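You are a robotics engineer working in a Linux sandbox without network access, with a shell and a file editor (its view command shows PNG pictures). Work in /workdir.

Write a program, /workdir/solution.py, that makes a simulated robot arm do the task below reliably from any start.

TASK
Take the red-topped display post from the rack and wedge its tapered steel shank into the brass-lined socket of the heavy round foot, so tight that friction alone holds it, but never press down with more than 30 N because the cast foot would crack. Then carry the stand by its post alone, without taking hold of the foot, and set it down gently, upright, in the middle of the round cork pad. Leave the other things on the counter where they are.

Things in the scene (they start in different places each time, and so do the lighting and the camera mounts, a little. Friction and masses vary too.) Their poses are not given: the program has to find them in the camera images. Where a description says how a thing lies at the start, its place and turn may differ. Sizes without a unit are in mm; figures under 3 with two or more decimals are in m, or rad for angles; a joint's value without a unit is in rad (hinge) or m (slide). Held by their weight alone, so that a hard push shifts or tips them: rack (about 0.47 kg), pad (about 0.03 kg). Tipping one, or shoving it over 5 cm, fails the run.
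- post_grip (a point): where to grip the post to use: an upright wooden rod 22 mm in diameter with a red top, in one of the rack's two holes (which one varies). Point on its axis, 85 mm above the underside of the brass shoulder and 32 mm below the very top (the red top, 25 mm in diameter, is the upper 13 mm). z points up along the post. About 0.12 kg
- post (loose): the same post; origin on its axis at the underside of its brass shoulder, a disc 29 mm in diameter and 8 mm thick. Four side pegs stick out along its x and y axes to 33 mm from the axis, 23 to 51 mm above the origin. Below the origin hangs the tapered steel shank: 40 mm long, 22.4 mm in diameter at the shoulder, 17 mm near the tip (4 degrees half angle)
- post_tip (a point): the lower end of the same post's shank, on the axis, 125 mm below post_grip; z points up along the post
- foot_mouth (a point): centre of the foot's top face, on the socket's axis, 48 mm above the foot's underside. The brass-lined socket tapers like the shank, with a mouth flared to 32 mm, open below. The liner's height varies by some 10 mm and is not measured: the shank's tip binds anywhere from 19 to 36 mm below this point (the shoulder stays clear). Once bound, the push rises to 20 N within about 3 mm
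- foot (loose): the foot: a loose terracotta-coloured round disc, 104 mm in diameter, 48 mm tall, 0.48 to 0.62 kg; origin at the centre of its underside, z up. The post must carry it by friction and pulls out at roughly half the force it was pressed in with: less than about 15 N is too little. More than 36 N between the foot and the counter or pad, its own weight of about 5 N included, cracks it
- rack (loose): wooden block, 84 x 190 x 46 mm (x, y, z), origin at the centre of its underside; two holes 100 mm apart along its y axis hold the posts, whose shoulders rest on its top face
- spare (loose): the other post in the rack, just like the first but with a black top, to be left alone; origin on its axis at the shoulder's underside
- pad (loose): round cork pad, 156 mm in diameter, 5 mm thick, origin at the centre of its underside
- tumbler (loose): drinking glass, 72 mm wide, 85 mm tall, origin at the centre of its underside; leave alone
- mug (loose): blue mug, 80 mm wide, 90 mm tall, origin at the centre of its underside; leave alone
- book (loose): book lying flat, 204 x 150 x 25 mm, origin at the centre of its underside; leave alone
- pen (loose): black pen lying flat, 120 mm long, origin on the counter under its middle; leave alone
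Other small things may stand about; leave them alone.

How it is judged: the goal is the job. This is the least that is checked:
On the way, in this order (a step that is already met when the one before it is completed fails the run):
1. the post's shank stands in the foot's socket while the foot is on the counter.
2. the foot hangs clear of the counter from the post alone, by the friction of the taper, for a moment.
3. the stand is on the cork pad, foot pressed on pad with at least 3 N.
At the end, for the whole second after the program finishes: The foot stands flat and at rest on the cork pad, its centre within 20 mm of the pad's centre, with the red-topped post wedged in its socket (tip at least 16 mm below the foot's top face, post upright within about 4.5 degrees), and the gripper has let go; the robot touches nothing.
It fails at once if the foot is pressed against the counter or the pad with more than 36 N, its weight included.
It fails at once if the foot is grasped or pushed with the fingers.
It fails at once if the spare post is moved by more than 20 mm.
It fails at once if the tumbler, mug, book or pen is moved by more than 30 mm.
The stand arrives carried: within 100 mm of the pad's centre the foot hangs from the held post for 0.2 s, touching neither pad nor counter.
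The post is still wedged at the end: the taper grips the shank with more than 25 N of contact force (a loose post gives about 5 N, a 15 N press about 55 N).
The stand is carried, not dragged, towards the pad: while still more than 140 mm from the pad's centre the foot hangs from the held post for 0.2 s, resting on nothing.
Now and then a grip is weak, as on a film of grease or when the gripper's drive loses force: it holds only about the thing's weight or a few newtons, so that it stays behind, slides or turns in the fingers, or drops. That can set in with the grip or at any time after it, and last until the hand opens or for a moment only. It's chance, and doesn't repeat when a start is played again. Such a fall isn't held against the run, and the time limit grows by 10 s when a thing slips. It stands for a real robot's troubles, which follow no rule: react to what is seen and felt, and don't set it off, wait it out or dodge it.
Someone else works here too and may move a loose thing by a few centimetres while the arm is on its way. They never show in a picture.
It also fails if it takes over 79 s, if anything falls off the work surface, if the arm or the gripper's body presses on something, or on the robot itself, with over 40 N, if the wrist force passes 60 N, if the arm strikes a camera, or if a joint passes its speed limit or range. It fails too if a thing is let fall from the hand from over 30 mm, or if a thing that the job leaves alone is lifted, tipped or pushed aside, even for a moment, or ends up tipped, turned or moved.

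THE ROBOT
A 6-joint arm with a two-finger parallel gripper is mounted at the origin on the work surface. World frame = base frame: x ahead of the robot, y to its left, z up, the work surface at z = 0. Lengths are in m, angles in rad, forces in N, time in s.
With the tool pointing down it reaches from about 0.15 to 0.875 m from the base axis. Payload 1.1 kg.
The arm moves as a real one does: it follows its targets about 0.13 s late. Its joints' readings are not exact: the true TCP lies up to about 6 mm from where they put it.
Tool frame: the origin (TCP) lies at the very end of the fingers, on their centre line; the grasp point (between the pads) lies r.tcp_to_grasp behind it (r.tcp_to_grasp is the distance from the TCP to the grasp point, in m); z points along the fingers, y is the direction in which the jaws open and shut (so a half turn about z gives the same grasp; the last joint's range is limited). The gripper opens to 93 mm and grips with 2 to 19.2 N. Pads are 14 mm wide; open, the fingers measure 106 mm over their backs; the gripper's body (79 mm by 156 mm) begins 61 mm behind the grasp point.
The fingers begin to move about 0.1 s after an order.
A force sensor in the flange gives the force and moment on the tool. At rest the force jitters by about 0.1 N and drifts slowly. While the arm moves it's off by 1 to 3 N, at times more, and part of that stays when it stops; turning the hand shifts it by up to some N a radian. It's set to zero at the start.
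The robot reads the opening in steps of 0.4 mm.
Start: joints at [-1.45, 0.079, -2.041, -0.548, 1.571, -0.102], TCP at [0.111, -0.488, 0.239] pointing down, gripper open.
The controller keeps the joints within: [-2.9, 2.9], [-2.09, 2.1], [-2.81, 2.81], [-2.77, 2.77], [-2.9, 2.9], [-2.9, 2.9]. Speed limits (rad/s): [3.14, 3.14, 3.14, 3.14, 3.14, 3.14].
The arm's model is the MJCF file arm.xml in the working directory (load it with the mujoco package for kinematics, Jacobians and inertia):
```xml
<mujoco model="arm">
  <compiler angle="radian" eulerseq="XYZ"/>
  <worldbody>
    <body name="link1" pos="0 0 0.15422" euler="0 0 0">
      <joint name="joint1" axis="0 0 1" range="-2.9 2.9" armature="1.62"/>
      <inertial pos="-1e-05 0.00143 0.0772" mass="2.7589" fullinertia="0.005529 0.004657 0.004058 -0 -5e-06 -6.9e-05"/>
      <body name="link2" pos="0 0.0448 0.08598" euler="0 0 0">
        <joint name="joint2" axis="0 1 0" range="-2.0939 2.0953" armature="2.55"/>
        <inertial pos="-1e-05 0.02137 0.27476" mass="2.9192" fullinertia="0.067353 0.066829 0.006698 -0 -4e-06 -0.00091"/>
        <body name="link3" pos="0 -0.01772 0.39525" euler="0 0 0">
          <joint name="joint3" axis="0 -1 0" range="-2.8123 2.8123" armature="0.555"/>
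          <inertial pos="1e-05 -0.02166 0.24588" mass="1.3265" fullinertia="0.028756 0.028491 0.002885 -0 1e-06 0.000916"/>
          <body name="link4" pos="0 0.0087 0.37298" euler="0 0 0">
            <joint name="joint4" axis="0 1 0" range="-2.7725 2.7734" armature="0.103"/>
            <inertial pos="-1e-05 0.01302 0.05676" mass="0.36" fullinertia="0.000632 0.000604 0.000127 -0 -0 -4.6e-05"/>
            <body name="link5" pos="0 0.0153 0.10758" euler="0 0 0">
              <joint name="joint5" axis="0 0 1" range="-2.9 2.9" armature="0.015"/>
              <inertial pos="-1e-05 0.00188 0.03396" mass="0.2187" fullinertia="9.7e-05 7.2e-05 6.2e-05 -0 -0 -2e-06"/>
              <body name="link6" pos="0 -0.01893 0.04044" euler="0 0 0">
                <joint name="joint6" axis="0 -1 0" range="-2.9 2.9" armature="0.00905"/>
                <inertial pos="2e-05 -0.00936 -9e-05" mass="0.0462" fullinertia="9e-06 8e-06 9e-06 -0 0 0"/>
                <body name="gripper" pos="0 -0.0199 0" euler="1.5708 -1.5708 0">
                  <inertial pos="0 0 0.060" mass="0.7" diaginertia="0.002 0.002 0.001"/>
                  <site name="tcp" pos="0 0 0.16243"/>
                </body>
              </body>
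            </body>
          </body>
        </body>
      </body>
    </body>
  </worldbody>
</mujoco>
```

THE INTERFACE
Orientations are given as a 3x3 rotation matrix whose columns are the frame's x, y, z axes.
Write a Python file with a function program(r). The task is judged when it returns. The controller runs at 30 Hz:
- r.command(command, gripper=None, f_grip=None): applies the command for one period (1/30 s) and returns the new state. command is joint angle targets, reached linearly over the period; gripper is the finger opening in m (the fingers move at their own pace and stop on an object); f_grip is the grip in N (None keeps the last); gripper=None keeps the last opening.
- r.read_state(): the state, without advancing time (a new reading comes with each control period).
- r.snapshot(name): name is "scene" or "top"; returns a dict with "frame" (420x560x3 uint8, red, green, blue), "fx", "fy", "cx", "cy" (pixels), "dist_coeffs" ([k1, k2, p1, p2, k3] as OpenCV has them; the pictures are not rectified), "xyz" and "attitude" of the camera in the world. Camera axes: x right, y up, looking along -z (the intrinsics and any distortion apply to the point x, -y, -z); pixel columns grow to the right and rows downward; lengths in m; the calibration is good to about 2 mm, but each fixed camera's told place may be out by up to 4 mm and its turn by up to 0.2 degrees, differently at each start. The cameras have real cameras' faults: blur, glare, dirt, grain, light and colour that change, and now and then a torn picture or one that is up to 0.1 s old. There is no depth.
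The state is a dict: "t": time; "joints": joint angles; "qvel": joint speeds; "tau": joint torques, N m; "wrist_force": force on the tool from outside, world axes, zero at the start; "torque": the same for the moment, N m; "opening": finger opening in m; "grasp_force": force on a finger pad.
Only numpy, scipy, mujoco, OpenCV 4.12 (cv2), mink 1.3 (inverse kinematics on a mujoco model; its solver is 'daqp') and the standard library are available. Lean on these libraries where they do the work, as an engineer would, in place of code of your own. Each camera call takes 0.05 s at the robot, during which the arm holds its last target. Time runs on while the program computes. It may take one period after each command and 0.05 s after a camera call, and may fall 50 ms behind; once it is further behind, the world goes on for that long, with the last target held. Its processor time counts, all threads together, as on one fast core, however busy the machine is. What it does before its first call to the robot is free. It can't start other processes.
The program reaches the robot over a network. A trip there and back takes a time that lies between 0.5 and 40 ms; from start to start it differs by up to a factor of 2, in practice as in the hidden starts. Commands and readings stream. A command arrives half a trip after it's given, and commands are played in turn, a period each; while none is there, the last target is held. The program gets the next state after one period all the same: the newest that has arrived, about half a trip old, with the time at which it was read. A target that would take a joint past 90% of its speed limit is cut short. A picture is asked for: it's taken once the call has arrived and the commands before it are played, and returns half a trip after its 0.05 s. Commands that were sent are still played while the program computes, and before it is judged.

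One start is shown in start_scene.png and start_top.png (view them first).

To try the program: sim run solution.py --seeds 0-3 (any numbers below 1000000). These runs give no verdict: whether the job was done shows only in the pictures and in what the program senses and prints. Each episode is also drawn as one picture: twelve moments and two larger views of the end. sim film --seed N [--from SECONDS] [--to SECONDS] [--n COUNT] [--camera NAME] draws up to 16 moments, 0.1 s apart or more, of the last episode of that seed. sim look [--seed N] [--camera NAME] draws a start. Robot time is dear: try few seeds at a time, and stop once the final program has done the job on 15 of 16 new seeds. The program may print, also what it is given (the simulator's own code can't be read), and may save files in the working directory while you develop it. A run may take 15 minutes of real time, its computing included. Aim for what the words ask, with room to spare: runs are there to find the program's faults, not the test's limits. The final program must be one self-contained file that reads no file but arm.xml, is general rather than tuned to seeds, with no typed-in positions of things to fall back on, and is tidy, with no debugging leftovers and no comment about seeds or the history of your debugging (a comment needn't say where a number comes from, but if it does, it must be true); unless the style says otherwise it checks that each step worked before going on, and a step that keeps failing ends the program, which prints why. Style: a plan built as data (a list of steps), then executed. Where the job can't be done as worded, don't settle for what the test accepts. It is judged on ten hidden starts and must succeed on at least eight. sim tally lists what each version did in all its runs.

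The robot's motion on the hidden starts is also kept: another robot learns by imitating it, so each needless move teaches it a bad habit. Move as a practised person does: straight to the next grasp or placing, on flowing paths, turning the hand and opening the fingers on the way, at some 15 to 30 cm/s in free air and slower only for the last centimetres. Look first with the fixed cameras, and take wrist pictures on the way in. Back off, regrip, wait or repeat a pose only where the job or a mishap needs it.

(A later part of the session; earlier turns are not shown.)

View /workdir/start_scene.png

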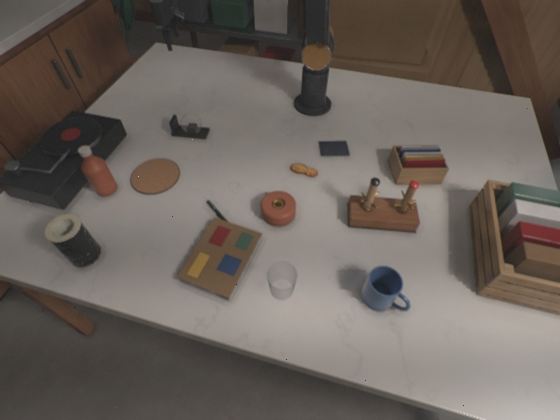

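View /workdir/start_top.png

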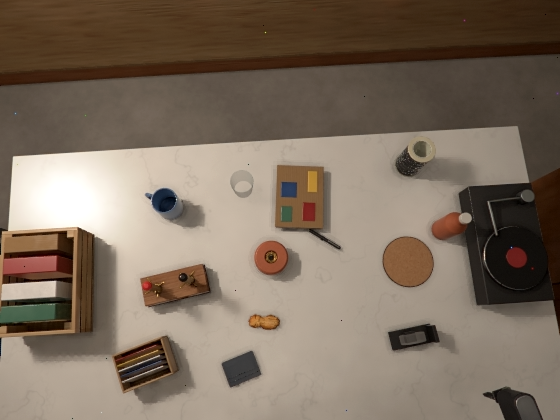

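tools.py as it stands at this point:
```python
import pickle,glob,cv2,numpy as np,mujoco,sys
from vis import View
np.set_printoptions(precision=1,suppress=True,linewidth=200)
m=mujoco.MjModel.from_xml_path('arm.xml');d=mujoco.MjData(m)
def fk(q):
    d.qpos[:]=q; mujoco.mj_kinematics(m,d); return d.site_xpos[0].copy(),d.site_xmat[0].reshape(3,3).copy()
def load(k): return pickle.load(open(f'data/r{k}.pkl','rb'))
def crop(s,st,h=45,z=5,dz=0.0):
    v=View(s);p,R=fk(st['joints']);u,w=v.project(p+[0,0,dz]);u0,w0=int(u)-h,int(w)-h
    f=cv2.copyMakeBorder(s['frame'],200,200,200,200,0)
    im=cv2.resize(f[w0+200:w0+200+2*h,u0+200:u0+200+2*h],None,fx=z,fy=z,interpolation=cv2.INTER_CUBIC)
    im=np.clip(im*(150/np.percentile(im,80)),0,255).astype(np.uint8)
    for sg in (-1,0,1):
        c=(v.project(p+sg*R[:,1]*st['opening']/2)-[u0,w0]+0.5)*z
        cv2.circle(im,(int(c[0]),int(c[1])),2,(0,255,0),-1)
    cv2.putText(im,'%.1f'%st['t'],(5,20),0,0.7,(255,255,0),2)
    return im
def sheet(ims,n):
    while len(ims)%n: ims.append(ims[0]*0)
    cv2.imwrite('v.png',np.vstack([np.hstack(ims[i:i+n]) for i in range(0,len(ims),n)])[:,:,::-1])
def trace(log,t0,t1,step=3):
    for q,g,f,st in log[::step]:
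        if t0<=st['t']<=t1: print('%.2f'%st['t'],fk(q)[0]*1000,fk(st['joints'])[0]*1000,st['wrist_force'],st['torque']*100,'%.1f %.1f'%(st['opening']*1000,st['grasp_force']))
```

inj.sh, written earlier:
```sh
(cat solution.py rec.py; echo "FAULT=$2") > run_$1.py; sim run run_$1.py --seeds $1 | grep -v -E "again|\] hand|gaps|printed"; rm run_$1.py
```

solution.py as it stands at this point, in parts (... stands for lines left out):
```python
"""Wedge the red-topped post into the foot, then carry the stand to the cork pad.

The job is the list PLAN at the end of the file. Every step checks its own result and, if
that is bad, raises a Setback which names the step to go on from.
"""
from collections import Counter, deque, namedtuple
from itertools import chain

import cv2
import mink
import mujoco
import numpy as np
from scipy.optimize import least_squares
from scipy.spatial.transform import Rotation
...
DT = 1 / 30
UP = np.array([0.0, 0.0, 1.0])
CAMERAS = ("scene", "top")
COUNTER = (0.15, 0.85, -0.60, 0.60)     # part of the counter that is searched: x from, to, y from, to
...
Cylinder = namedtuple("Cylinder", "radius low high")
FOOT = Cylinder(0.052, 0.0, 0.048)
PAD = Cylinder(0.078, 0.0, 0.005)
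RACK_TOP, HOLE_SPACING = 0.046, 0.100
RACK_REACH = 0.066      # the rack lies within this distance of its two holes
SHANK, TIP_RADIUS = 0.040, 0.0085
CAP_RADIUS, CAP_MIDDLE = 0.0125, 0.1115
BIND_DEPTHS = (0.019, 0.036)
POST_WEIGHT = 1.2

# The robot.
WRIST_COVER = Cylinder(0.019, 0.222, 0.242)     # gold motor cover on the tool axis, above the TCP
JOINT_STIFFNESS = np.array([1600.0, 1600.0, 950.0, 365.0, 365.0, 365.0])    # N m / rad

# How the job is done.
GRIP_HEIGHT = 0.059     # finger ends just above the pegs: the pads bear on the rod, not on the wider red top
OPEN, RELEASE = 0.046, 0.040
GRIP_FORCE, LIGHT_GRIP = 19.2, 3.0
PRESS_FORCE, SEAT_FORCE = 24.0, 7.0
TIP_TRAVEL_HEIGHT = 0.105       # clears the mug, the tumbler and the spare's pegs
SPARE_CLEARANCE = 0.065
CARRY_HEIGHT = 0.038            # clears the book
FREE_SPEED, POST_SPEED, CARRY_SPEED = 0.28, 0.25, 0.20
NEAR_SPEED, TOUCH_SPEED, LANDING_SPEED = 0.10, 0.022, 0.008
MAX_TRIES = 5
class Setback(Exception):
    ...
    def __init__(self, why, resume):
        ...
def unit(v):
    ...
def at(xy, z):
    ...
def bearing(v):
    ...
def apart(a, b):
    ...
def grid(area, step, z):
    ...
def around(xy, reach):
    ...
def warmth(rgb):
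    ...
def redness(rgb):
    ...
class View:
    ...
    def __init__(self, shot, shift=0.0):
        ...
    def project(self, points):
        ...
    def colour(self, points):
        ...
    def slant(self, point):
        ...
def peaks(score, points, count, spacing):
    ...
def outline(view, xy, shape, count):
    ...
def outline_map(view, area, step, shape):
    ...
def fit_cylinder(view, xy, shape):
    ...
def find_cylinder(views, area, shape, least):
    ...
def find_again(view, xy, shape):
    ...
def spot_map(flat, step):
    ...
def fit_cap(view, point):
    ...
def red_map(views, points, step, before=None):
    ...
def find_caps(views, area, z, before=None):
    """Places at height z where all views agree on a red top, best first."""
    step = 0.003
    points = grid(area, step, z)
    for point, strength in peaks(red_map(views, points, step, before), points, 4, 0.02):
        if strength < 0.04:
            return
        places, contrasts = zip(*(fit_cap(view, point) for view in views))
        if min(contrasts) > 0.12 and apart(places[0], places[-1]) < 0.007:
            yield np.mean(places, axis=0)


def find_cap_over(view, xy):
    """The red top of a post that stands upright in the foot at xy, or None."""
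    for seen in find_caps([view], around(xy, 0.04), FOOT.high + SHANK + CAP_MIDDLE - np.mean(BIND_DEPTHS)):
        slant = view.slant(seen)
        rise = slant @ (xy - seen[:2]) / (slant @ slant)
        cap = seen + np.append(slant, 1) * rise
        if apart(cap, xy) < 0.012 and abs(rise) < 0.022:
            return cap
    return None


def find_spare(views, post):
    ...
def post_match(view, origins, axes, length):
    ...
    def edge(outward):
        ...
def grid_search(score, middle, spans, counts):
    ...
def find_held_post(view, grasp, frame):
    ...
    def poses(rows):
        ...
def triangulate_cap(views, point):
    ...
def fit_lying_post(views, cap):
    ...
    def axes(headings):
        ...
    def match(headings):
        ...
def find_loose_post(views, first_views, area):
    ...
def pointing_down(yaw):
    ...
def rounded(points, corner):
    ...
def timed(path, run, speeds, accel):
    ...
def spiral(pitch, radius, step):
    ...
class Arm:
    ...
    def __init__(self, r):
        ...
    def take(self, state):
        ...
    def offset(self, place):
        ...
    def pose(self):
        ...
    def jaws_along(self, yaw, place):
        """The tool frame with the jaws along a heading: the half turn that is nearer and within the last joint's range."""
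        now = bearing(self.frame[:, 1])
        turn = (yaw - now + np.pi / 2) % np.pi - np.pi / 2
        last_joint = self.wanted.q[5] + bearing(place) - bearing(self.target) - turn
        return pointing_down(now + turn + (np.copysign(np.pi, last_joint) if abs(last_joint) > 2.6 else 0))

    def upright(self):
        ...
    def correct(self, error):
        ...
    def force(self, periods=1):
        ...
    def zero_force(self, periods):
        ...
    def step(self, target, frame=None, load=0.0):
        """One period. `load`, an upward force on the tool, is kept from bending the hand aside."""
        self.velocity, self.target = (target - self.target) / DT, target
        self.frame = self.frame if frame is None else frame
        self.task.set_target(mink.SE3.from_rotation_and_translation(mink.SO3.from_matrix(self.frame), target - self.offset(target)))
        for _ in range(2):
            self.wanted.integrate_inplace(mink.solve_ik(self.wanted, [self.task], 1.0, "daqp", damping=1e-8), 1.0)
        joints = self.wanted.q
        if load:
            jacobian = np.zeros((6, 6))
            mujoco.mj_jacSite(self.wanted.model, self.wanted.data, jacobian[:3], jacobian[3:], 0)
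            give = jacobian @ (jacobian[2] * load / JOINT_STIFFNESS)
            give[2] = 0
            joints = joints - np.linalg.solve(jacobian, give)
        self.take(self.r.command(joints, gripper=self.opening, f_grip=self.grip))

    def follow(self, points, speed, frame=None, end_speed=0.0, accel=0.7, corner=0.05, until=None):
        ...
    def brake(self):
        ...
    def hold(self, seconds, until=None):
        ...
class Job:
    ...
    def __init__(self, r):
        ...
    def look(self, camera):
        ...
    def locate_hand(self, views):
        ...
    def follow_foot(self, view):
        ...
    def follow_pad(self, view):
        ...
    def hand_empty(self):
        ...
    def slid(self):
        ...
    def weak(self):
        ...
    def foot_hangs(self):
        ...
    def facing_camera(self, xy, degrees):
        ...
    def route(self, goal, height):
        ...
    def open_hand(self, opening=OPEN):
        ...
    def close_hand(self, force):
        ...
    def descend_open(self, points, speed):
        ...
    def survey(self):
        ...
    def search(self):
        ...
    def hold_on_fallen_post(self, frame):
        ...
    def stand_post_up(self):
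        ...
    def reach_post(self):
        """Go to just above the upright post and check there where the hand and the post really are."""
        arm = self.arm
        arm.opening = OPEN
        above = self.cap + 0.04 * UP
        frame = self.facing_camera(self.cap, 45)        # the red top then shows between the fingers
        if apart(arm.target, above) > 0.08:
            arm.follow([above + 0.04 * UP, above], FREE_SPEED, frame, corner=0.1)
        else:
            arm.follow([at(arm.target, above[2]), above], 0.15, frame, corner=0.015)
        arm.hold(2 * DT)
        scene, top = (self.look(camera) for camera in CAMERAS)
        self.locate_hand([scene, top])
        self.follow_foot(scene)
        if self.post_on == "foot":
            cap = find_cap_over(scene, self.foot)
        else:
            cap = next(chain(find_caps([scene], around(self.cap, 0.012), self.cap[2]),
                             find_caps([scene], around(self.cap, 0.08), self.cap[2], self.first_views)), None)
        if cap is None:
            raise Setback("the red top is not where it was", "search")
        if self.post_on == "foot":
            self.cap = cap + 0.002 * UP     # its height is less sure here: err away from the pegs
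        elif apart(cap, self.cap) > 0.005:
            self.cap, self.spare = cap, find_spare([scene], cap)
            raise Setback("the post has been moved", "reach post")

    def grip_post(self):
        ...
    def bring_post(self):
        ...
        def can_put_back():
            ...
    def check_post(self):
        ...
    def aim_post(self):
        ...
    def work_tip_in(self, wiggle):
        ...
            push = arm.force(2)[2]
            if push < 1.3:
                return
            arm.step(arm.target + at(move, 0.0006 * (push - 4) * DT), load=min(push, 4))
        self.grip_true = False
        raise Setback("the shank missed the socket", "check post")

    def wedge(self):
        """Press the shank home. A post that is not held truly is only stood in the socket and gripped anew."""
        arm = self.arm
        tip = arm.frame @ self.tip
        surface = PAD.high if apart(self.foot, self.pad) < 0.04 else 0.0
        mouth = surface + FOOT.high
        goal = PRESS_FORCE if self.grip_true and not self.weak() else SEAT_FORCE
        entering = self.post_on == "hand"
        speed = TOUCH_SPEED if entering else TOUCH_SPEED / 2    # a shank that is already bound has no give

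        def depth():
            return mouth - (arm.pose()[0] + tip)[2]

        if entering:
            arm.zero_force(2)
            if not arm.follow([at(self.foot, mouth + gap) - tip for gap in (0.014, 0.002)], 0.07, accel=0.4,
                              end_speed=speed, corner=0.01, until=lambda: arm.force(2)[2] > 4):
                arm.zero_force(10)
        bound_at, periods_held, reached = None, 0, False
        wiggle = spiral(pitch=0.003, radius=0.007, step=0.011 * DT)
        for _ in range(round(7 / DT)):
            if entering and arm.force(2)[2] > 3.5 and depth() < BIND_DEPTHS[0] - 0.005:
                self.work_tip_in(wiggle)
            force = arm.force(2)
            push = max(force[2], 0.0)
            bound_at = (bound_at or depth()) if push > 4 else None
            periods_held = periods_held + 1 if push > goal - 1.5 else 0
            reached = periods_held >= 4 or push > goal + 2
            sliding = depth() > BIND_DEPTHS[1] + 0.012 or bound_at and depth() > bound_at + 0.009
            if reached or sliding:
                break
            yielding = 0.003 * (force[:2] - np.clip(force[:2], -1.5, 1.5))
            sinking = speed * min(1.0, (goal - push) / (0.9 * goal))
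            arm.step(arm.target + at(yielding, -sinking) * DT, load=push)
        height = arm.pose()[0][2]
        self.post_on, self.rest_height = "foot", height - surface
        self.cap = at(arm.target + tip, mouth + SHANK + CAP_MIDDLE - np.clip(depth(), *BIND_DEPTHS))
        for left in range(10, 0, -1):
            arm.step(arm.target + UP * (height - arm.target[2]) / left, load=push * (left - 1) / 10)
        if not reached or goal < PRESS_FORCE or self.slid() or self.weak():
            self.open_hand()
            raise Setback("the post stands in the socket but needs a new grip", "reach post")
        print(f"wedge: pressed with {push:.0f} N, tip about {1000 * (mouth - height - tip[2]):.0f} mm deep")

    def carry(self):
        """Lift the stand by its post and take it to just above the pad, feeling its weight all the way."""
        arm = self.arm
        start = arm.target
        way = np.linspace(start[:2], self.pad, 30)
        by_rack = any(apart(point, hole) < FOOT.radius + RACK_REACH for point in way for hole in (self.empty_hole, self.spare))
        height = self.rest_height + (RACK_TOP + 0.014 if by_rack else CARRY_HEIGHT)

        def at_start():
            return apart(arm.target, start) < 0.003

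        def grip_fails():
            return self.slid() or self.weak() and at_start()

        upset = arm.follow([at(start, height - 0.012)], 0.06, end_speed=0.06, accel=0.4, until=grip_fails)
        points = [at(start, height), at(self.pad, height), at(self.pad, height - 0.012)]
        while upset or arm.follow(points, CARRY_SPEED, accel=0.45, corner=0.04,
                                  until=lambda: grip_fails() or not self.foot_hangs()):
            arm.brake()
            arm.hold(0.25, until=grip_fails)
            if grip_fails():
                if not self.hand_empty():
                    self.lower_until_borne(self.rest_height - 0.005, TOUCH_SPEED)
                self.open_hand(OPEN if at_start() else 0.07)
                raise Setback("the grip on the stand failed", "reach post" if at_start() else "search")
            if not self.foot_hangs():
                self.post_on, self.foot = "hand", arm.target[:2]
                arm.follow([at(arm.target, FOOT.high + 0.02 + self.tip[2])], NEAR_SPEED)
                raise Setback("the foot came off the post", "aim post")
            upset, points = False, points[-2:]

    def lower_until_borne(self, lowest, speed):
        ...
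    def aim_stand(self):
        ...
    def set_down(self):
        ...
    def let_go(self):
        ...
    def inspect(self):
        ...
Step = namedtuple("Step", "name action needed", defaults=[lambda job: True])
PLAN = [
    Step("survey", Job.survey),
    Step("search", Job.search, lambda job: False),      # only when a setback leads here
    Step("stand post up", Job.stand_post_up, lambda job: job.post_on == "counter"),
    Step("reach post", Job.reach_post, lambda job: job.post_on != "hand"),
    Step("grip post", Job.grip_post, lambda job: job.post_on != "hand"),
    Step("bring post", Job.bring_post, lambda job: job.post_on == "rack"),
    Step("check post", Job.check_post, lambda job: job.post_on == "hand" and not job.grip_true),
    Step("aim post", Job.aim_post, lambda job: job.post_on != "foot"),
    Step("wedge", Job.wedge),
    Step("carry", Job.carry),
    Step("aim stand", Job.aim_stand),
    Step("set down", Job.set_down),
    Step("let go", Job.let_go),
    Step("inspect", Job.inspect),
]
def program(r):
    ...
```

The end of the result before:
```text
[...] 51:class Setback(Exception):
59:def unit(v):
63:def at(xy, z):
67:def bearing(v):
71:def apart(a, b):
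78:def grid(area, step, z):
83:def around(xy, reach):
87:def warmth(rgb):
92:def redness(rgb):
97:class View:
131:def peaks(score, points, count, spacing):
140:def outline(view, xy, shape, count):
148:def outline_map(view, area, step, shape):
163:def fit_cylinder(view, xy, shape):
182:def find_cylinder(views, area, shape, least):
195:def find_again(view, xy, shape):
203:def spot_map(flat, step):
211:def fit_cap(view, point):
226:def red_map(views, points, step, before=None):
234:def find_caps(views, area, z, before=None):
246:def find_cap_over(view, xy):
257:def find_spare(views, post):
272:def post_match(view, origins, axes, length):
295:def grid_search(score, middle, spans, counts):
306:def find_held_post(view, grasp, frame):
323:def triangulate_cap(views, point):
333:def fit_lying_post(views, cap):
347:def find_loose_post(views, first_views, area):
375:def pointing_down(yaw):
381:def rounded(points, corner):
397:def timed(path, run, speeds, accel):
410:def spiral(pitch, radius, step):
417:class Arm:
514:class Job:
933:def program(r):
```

```bash
cd /workdir; python - <<'E'
s=open('solution.py').read()
def rep(a,b):
    global s
    assert a in s,a
    s=s.replace(a,b)
a=s.index("    def wedge(self)");b=s.index("    def carry(self)")
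s=s[:a]+'''    def press(self, goal, depth):
        """Sink until the push has stood at `goal` for a moment. Returns the last push, lower if the post slid."""
        arm = self.arm
        entering = self.post_on == "hand"
        wiggle = spiral(pitch=0.003, radius=0.007, step=0.011 * DT)
        bound_at, periods_held, load = None, 0, 0.0
        for _ in range(round(7 / DT)):
            if entering and arm.force(2)[2] > 3.5 and depth() < BIND_DEPTHS[0] - 0.005:
                self.work_tip_in(wiggle)
            force = arm.force(2)
            push = max(force[2], 0.0)
            bound_at = (bound_at or depth()) if push > 3 else None
            periods_held = periods_held + 1 if push > goal - 1 else 0
            sliding = depth() > BIND_DEPTHS[1] + 0.012 or bound_at and depth() > bound_at + 0.009
            if periods_held >= 4 or push > goal + 2.5 or sliding:
                break
            if entering and not bound_at:
                velocity = at(0.002 * (force[:2] - np.clip(force[:2], -1.5, 1.5)), -TOUCH_SPEED)
            else:
                # A bound shank is stiff: with the arm's lag, a brisker push or yielding sideways would oscillate.
                velocity = -UP * (max(0.0005 * (goal - push), 0.0015) if push < goal else 0.0)
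            load += (push - load) * (0.25 if push > load else 0.05)
            arm.step(arm.target + velocity * DT, load=load)
        height = arm.pose()[0][2]
        for left in range(10, 0, -1):
            arm.step(arm.target + UP * (height - arm.target[2]) / left, load=load * (left - 1) / 10)
        return push

    def wedge(self):
        """Press the shank home. A post that is not held truly is only stood in the socket and gripped anew."""
        arm = self.arm
        tip = arm.frame @ self.tip
        surface = PAD.high if apart(self.foot, self.pad) < 0.04 else 0.0
        mouth = surface + FOOT.high
        goal = PRESS_FORCE if self.grip_true and not self.weak() else SEAT_FORCE
        if self.post_on == "hand":
            arm.zero_force(2)
            if not arm.follow([at(self.foot, mouth + gap) - tip for gap in (0.014, 0.002)], 0.07, accel=0.4,
                              end_speed=TOUCH_SPEED, corner=0.01, until=lambda: arm.force(2)[2] > 4):
                arm.zero_force(10)
        push = self.press(goal, depth=lambda: mouth - (arm.pose()[0] + tip)[2])
        self.post_on, self.rest_height = "foot", arm.target[2] - surface
        depth = mouth - (arm.target + tip)[2]
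        self.cap = at(arm.target + tip, mouth + SHANK + CAP_MIDDLE - np.clip(depth, *BIND_DEPTHS))
        if push < PRESS_FORCE - 2 or not self.grip_true or self.slid() or self.weak():
            self.open_hand()
            raise Setback("the post stands in the socket but needs a new grip", "reach post")
        print(f"wedge: pressed with {push:.0f} N, tip about {1000 * depth:.0f} mm deep")

'''+s[b:]
rep("PRESS_FORCE, SEAT_FORCE = 24.0, 7.0","PRESS_FORCE, SEAT_FORCE = 23.0, 7.0")
rep('''"""The tool frame with the jaws along a heading: the half turn that is nearer and within the last joint's range."""''','''"""Tool frame at a place with the jaws along a heading: the nearer half turn that the last joint allows."""''')
rep('''        self.task.set_target(mink.SE3.from_rotation_and_translation(mink.SO3.from_matrix(self.frame), target - self.offset(target)))''','''        rotation = mink.SO3.from_matrix(self.frame)
        self.task.set_target(mink.SE3.from_rotation_and_translation(rotation, target - self.offset(target)))''')
rep('''        by_rack = any(apart(point, hole) < FOOT.radius + RACK_REACH for point in way for hole in (self.empty_hole, self.spare))''','''        by_rack = any(apart(point, hole) < FOOT.radius + RACK_REACH
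                      for point in way for hole in (self.empty_hole, self.spare))''')
open('solution.py','w').write(s)
E
sh inj.sh 103 "{}"; sh inj.sh 17 "dict(step='carry',after=4,f=2.0)"; python -c "
from tools import *
log,sh=load(44086)
t=sh[4][2]['t'];trace(log,t+1.8,t+4.6,3)
"
```

```text
seed 103: ran (18.78 s, 0.1 s of it while the program computed)
  peaks (forces smoothed over 0.04 s; joint_speed as a share of its limit): {'wrist_N': 22.33, 'joint_speed': 0.25}; upsets: ['foot was moved 18 mm at 2.4 s']
    [4.14] err [-0.7  7.2 -0.7]
    [12.39] wedge: pressed with 23 N, tip about 34 mm deep
    [12.39] wedge max 23.1 depth 33.9 [-0.3  0. ]
    [16.10] down max 0.5 hung -6.1
    [17.23] let go max 2.2 pad force 0.0
    [17.30] foot-pad [-0.3  0.8]
    [17.30] Done: the stand is on the pad.
    log 44086
seed 103 drawn, picture: /workdir/pics/film_43_103.png
1 run
seed 17: ran (25.3 s, 0.11 s of it while the program computed)
  peaks (forces smoothed over 0.04 s; joint_speed as a share of its limit): {'wrist_N': 22.22, 'joint_speed': 0.29}
    [3.62] err [-3.7  4.2  0.6]
    [11.97] wedge: pressed with 23 N, tip about 32 mm deep
    [11.97] wedge max 23.5 depth 31.6 [0. 0.]
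    [12.07] INJECT
    [13.10] carry: the grip on the stand failed
    [14.00] err [-4.4  6.3 -0.3]
    [18.30] wedge: pressed with 22 N, tip about 31 mm deep
    [18.30] wedge max 22.2 depth 30.7 [-0.  0.]
    [22.62] down max -0.2 hung -5.0
    [23.75] let go max 3.0 pad force 0.0
    [23.82] foot-pad [-0.4 -1.4]
    [23.82] Done: the stand is on the pad.
    log 86255
seed 17 drawn, picture: /workdir/pics/film_44_17.png
1 run
9.72 [448.9  17.8 118.2] [449.   17.7 121.5] [-1.6  1.5  0.1] [19.2 41.6 -0.9] 21.8 19.2
9.82 [448.8  17.8 116. ] [449.1  17.7 119.4] [-2.3  1.6  1.2] [20.8 49.  -1.5] 21.8 19.1
9.93 [448.5  17.8 113.8] [449.2  17.7 117.5] [-2.3  1.6  2.3] [21.6 60.7 -2.1] 21.8 19.1
10.03 [448.   17.8 112.5] [449.3  17.7 115.6] [-3.2  2.   5.1] [22.3 81.4 -2.6] 21.8 19.1
10.12 [447.2  17.9 111.7] [449.7  17.6 114.7] [-4.5  1.6 11. ] [ 16.9 115.   -2. ] 21.8 19.0
10.22 [446.   18.  111.1] [449.9  17.6 114.5] [-5.3  1.4 13.1] [ 15.9 124.9  -2.2] 21.8 18.9
10.32 [445.2  18.  110.7] [449.7  17.6 114.4] [-4.2  1.4 13.7] [17.  97.5 -1.7] 21.8 18.9
10.43 [444.7  18.1 110.3] [449.6  17.7 114.3] [-3.   1.7 14.7] [19.9 64.8 -0.4] 21.8 18.9
10.53 [444.4  18.1 109.9] [449.5  17.7 114.3] [-2.1  1.8 15.4] [21.6 46.6 -1. ] 21.8 18.9
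10.62 [444.1  18.1 109.6] [449.5  17.7 114.3] [-2.1  1.7 15.8] [20.5 38.5 -0.7] 21.8 18.9
10.72 [443.9  18.1 109.2] [449.5  17.7 114.3] [-1.8  1.8 15.6] [22.9 35.2 -0.8] 21.8 18.9
10.82 [443.9  18.1 108.9] [449.5  17.7 114.3] [-1.9  1.8 15.7] [21.9 35.8 -0.3] 21.8 18.9
10.93 [443.9  18.1 108.6] [449.5  17.7 114.3] [-1.8  1.9 15.7] [22.6 35.7 -0.7] 21.8 18.9
11.03 [443.8  18.2 108.3] [449.6  17.7 114.2] [-2.8  1.7 17.2] [21.1 50.9 -1.4] 21.8 18.9
11.12 [443.5  18.2 108. ] [449.6  17.7 114. ] [-2.9  1.7 18.4] [19.7 66.5 -2.2] 21.8 18.8
11.22 [443.1  18.2 107.8] [449.6  17.7 114. ] [-3.5  1.6 19.1] [18.6 70.3 -1.8] 21.8 18.8
11.32 [442.9  18.2 107.7] [449.6  17.7 114. ] [-3.3  1.6 19.9] [18.  68.3 -2. ] 21.8 18.8
11.43 [442.7  18.2 107.5] [449.6  17.7 114. ] [-3.1  1.9 19.8] [18.3 63.5 -0.9] 21.8 18.8
11.53 [442.6  18.2 107.4] [449.6  17.7 113.9] [-3.   1.8 20.1] [20.  59.  -1.4] 21.8 18.8
11.62 [442.5  18.2 107.2] [449.6  17.7 114. ] [-2.9  1.8 20.2] [20.  58.4 -1.7] 21.8 18.8
11.72 [442.5  18.3 107.1] [449.6  17.7 113.9] [-2.9  1.7 20.2] [20.7 57.2 -1.1] 21.8 18.8
11.82 [442.4  18.3 106.9] [449.6  17.7 113.9] [-3.2  1.7 20.3] [19.8 58.1 -1.9] 21.8 18.8
11.93 [442.4  18.3 106.8] [449.5  17.7 113.9] [-2.8  1.5 21. ] [20.3 52.  -1.1] 21.8 18.8
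12.03 [442.2  18.3 106.6] [449.6  17.7 113.8] [-3.2  1.4 22.1] [19.2 62.1 -1.8] 21.8 18.8
12.12 [443.5  18.2 108. ] [449.6  17.7 113.8] [-3.   1.6 21.7] [19.2 61.3 -1.1] 21.8 18.8
12.22 [445.5  18.  110.2] [449.6  17.7 113.8] [-3.3  1.5 21.6] [18.8 65.1 -1.8] 21.8 18.8
12.32 [447.6  17.9 112.4] [449.6  17.7 113.8] [-3.9  1.5 19.4] [18.4 79.6 -2.2] 21.8 18.8
12.43 [448.9  17.8 115. ] [449.6  17.7 113.9] [-3.1  1.6 13.1] [19.8 66.2 -0.8] 21.8 18.9
```

```bash
cd /workdir; sim run solution.py --seeds 200-207 | grep -v printed; sim run solution.py --seeds 208-215 | grep -v printed
```

```text
seed 200: ran (19.19 s, 0.18 s of it while the program computed)
  peaks (forces smoothed over 0.04 s; joint_speed as a share of its limit): {'wrist_N': 21.76, 'joint_speed': 0.29}
    wedge: pressed with 22 N, tip about 34 mm deep
    Done: the stand is on the pad.
seed 201: ran (18.67 s, 0.12 s of it while the program computed)
  peaks (forces smoothed over 0.04 s; joint_speed as a share of its limit): {'wrist_N': 21.83, 'joint_speed': 0.24}
    wedge: pressed with 23 N, tip about 37 mm deep
    Done: the stand is on the pad.
seed 202: ran (18.57 s, 0.23 s of it while the program computed)
  peaks (forces smoothed over 0.04 s; joint_speed as a share of its limit): {'wrist_N': 21.85, 'joint_speed': 0.33}
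    wedge: pressed with 23 N, tip about 33 mm deep
    Done: the stand is on the pad.
seed 203: ran (30.29 s, 0.85 s of it while the program computed)
  peaks (forces smoothed over 0.04 s; joint_speed as a share of its limit): {'wrist_N': 21.86, 'joint_speed': 0.32}; upsets: ['foot was moved 23 mm at 19.4 s']
    reach post: the red top is not where it was
    reach post: the red top is not where it was
    bring post: the grip failed as the post was lifted
    wedge: pressed with 23 N, tip about 31 mm deep
    Done: the stand is on the pad.
seed 204: ran (19.45 s, 0.16 s of it while the program computed)
  peaks (forces smoothed over 0.04 s; joint_speed as a share of its limit): {'wrist_N': 21.89, 'joint_speed': 0.27}
    wedge: pressed with 23 N, tip about 37 mm deep
    Done: the stand is on the pad.
seed 205: ran (18.87 s, 0.18 s of it while the program computed)
  peaks (forces smoothed over 0.04 s; joint_speed as a share of its limit): {'wrist_N': 21.89, 'joint_speed': 0.32}; upsets: ['foot was moved 21 mm at 7.0 s']
    wedge: pressed with 22 N, tip about 35 mm deep
    Done: the stand is on the pad.
seed 206: ran (22.78 s, 0.16 s of it while the program computed)
  peaks (forces smoothed over 0.04 s; joint_speed as a share of its limit): {'wrist_N': 21.34, 'joint_speed': 0.27}; upsets: ['foot was moved 22 mm at 11.2 s']
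    bring post: the grip failed as the post was lifted
    bring post: the grip failed as the post was lifted
    wedge: pressed with 22 N, tip about 32 mm deep
    Done: the stand is on the pad.
seed 207: ran (20.3 s, 0.2 s of it while the program computed)
  peaks (forces smoothed over 0.04 s; joint_speed as a share of its limit): {'wrist_N': 21.74, 'joint_speed': 0.27}; upsets: ['foot was moved 16 mm at 2.6 s']
    wedge: pressed with 23 N, tip about 32 mm deep
    Done: the stand is on the pad.
seed 200 drawn, picture: /workdir/pics/film_52_200.png
seed 201 drawn, picture: /workdir/pics/film_52_201.png
seed 202 drawn, picture: /workdir/pics/film_52_202.png
seed 203 drawn, picture: /workdir/pics/film_52_203.png
seed 204 drawn, picture: /workdir/pics/film_52_204.png
seed 205 drawn, picture: /workdir/pics/film_52_205.png
seed 206 drawn, picture: /workdir/pics/film_52_206.png
seed 207 drawn, picture: /workdir/pics/film_52_207.png
8 run
seed 208: ran (23.77 s, 1.3 s of it while the program computed)
  peaks (forces smoothed over 0.04 s; joint_speed as a share of its limit): {'wrist_N': 0.75, 'joint_speed': 0.32}
    reach post: the red top is not where it was
    reach post: the red top is not where it was
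    reach post: the red top is not where it was
    reach post: the red top is not where it was
    reach post: the red top is not where it was
    Giving up: 'reach post' has failed 5 times.
seed 209: ran (24.44 s, 1.43 s of it while the program computed)
  peaks (forces smoothed over 0.04 s; joint_speed as a share of its limit): {'wrist_N': 0.76, 'joint_speed': 0.32}
    reach post: the red top is not where it was
    reach post: the red top is not where it was
    reach post: the red top is not where it was
    reach post: the red top is not where it was
    reach post: the red top is not where it was
    Giving up: 'reach post' has failed 5 times.
seed 210: ran (20.38 s, 0.16 s of it while the program computed)
  peaks (forces smoothed over 0.04 s; joint_speed as a share of its limit): {'wrist_N': 21.78, 'joint_speed': 0.28}; upsets: ['foot was moved 23 mm at 8.5 s']
    wedge: pressed with 23 N, tip about 35 mm deep
    Done: the stand is on the pad.
seed 211: ran (18.78 s, 0.16 s of it while the program computed)
  peaks (forces smoothed over 0.04 s; joint_speed as a share of its limit): {'wrist_N': 22.24, 'joint_speed': 0.26}; upsets: ['foot was moved 22 mm at 7.8 s']
    bring post: the grip failed as the post was lifted
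    wedge: pressed with 23 N, tip about 28 mm deep
    Done: the stand is on the pad.
seed 212: ran (18.8 s, 0.21 s of it while the program computed)
  peaks (forces smoothed over 0.04 s; joint_speed as a share of its limit): {'wrist_N': 22.29, 'joint_speed': 0.3}
    wedge: pressed with 22 N, tip about 34 mm deep
    Done: the stand is on the pad.
seed 213: ran (19.02 s, 0.14 s of it while the program computed)
  peaks (forces smoothed over 0.04 s; joint_speed as a share of its limit): {'wrist_N': 21.61, 'joint_speed': 0.29}
    wedge: pressed with 22 N, tip about 35 mm deep
    Done: the stand is on the pad.
seed 214: ran (23.3 s, 1.14 s of it while the program computed)
  peaks (forces smoothed over 0.04 s; joint_speed as a share of its limit): {'wrist_N': 0.75, 'joint_speed': 0.32}; upsets: ['foot was moved 24 mm at 3.8 s']
    reach post: the red top is not where it was
    reach post: the red top is not where it was
    reach post: the red top is not where it was
    reach post: the red top is not where it was
    reach post: the red top is not where it was
    Giving up: 'reach post' has failed 5 times.
seed 215: ran (19.68 s, 0.19 s of it while the program computed)
  peaks (forces smoothed over 0.04 s; joint_speed as a share of its limit): {'wrist_N': 21.26, 'joint_speed': 0.28}; upsets: ['foot was moved 25 mm at 7.5 s']
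    wedge: pressed with 23 N, tip about 35 mm deep
    Done: the stand is on the pad.
seed 208 drawn, picture: /workdir/pics/film_60_208.png
seed 209 drawn, picture: /workdir/pics/film_60_209.png
seed 210 drawn, picture: /workdir/pics/film_60_210.png
seed 211 drawn, picture: /workdir/pics/film_60_211.png
seed 212 drawn, picture: /workdir/pics/film_60_212.png
seed 213 drawn, picture: /workdir/pics/film_60_213.png
seed 214 drawn, picture: /workdir/pics/film_60_214.png
seed 215 drawn, picture: /workdir/pics/film_60_215.png
8 run
```

```bash
cd /workdir; (cat solution.py rec.py; echo "MAX_TRIES=1") > run.py; sim run run.py --seeds 203,208,209,214 | grep -E "log|reach"; python -c "
from tools import *
import os
ims=[]
for f in sorted(glob.glob('data/r*.pkl'),key=os.path.getmtime)[-4:]:
  log,sh=pickle.load(open(f,'rb'));print(f)
  ims+=[crop(sh[0][1],sh[2][2],dz=-0.03),crop(*sh[2][1:],dz=-0.03)]
sheet(ims,4)"
```

View /workdir/v.png

```text
    [4.32] reach post: the red top is not where it was
    [4.32] Giving up: 'reach post' has failed 1 times.
    log 94130
    [3.98] reach post: the red top is not where it was
    [3.98] Giving up: 'reach post' has failed 1 times.
    log 95089
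    [3.92] reach post: the red top is not where it was
    [3.92] Giving up: 'reach post' has failed 1 times.
    log 22506
    [3.88] reach post: the red top is not where it was
    [3.88] Giving up: 'reach post' has failed 1 times.
    log 17824
data/r22506.pkl
data/r95089.pkl
data/r17824.pkl
data/r94130.pkl
```

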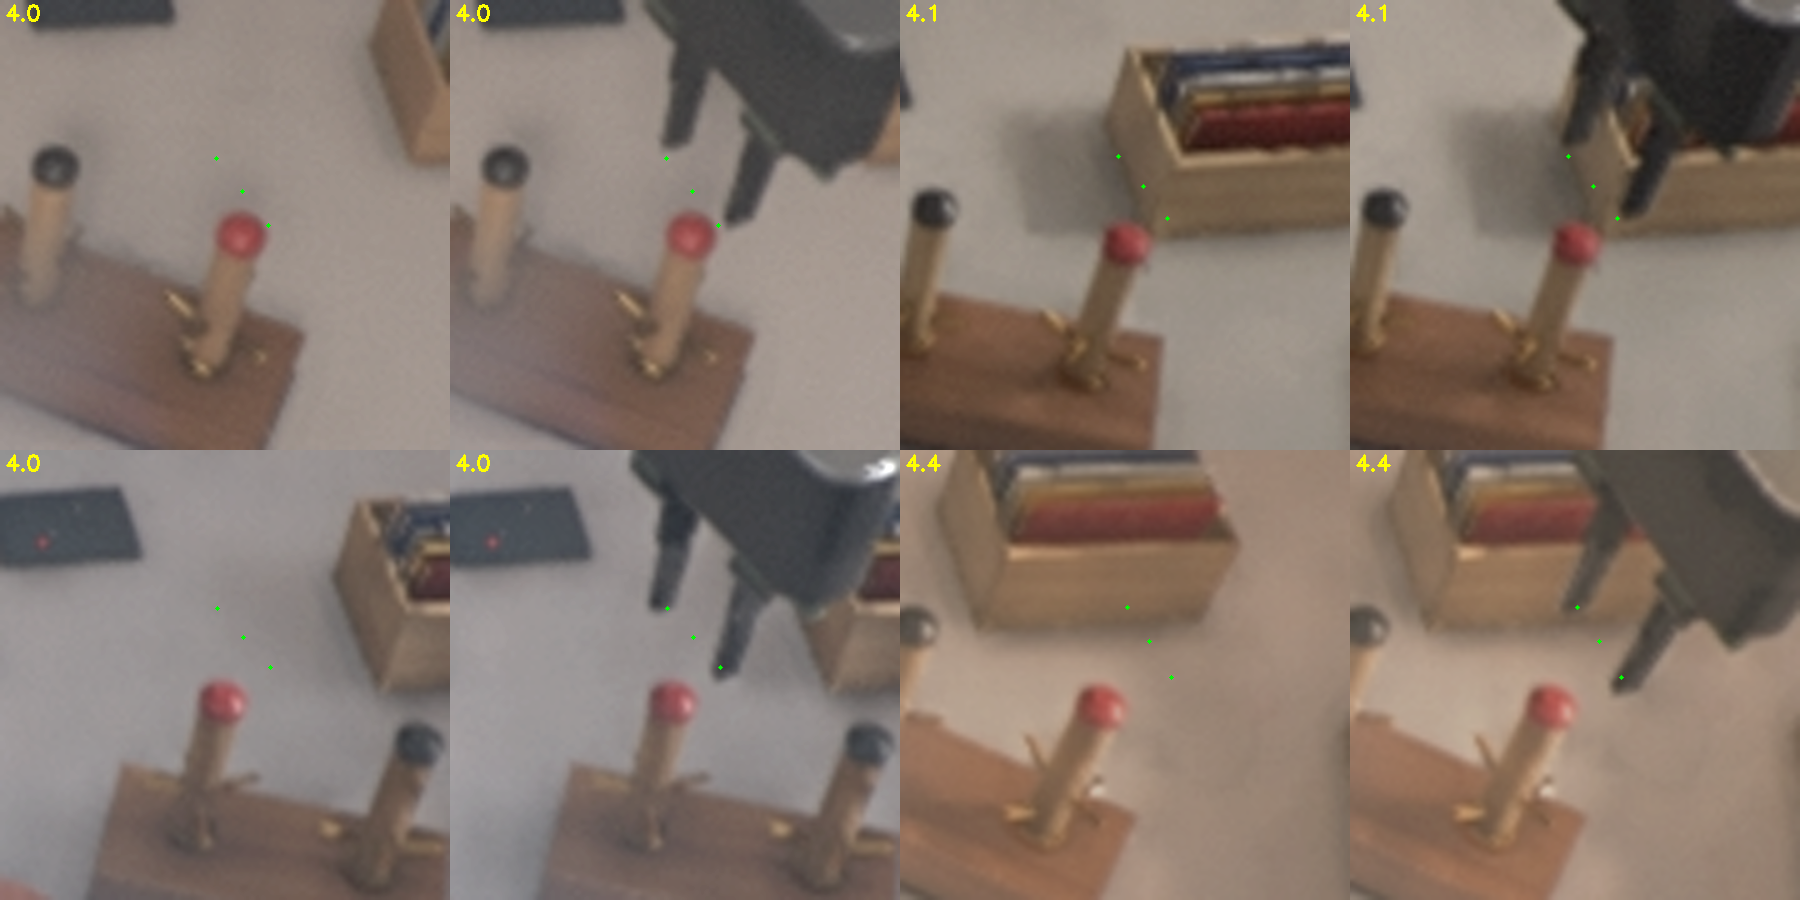

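```bash
cd /workdir; python - <<'E'
s=open('solution.py').read()
def rep(a,b):
    global s
    assert a in s,a
    s=s.replace(a,b)
rep('''            cap = next(chain(find_caps([scene], around(self.cap, 0.012), self.cap[2]),
                             find_caps([scene], around(self.cap, 0.08), self.cap[2], self.first_views)), None)
''','''            cap, contrast = fit_cap(scene, self.cap)
            if contrast < CAP_CONTRAST:
                cap = next(find_caps([scene], around(self.cap, 0.09), self.cap[2], self.first_views), None)
''')
rep("from itertools import chain\n","")
rep("if min(contrasts) > 0.12 and","if min(contrasts) > CAP_CONTRAST and")
rep("POST_WEIGHT = 1.2\n","POST_WEIGHT = 1.2\nCAP_CONTRAST = 0.12     # how much redder than its surroundings the red top is, at least\n")
rep("around(xy, 0.04), FOOT.high","around(xy, 0.055), FOOT.high")
open('solution.py','w').write(s)
E
cat > t2.py <<'E'
exec(open('t.py').read().split('for f in')[0])
for f in sorted(glob.glob('data/r*.pkl')):
    sh=pickle.load(open(f,'rb'))[1]
    j=Job(R(sh)); j.survey()
    v=View(sh[2][1],j.shifts['scene']); c,k=fit_cap(v,j.cap)
    e=View(sh[-1][1],j.shifts['scene']); o=find_cap_over(e,j.pad) if len(sh)>5 else 0
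    print(f,(c-j.cap)*1000,round(float(k),2),'| end',None if o is None else (o-at(j.pad,0))*1000 if len(sh)>5 else '-')
E
python t2.py
```

```text
data/r15099.pkl [ 0.4 -1.   0. ] 0.49 | end [  0.3  -0.4 161.5]
data/r17824.pkl [ 1.6  0.  -0. ] 0.37 | end -
data/r22506.pkl [ 0.4  0.7 -0. ] 0.42 | end -
data/r22723.pkl [ 1.7  1.3 -0. ] 0.54 | end [  0.6  -1.1 169.4]
data/r23680.pkl [ 0.2 -1.7 -0. ] 0.43 | end [  2.6  -2.9 163.8]
data/r44086.pkl [ 0.5 -0.6  0. ] 0.5 | end [ -0.5   0.7 167.5]
data/r48250.pkl [ 0.5 -0.7 -0. ] 0.46 | end [ -1.    1.4 170.3]
data/r60943.pkl [ 0.  -0.8 -0. ] 0.4 | end [  1.8  -2.6 164.6]
data/r62.pkl [ 1.5 -1.6 -0. ] 0.51 | end [ -1.5   1.7 169.1]
data/r65759.pkl [-0.1 -0.2 -0. ] 0.58 | end [  1.9  -3.9 167.6]
data/r73883.pkl [ 0.   0.8 -0. ] 0.53 | end [  1.   -1.3 163.2]
data/r77948.pkl [ 0.4  1.3 -0. ] 0.62 | end [  2.6  -2.9 168.4]
data/r81606.pkl [0.1 0.1 0. ] 0.38 | end [  1.8  -2.1 164.2]
data/r86255.pkl [ 0.6 -0.2  0. ] 0.48 | end [  0.6  -0.7 171.7]
data/r88306.pkl [ 0.5  1.3 -0. ] 0.43 | end [  1.4  -1.6 164.4]
data/r88628.pkl [ 2.3 -1.9 -0. ] 0.49 | end [  0.2  -0.2 162.4]
data/r90129.pkl [-0.6  0.5 -0. ] 0.33 | end [  1.6  -1.9 168.9]
data/r91980.pkl [ 1.7 -0.1 -0. ] 0.4 | end [ -0.6   1.3 171.3]
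data/r94130.pkl [ 0.9 -0.3  0. ] 0.34 | end -
data/r95089.pkl [ 0.4  1.1 -0. ] 0.44 | end -
data/r97379.pkl [ 0.2 -1.  -0. ] 0.43 | end [  2.4  -2.6 165.7]
data/r98077.pkl [ 0.6  1.  -0. ] 0.49 | end [  1.   -1.9 175.6]
data/r98615.pkl [ 1.2 -0.6 -0. ] 0.5 | end [ -0.4   0.7 161.2]
data/r99216.pkl [-0.   2.5 -0. ] 0.59 | end [ -1.5   2.8 166.1]
```

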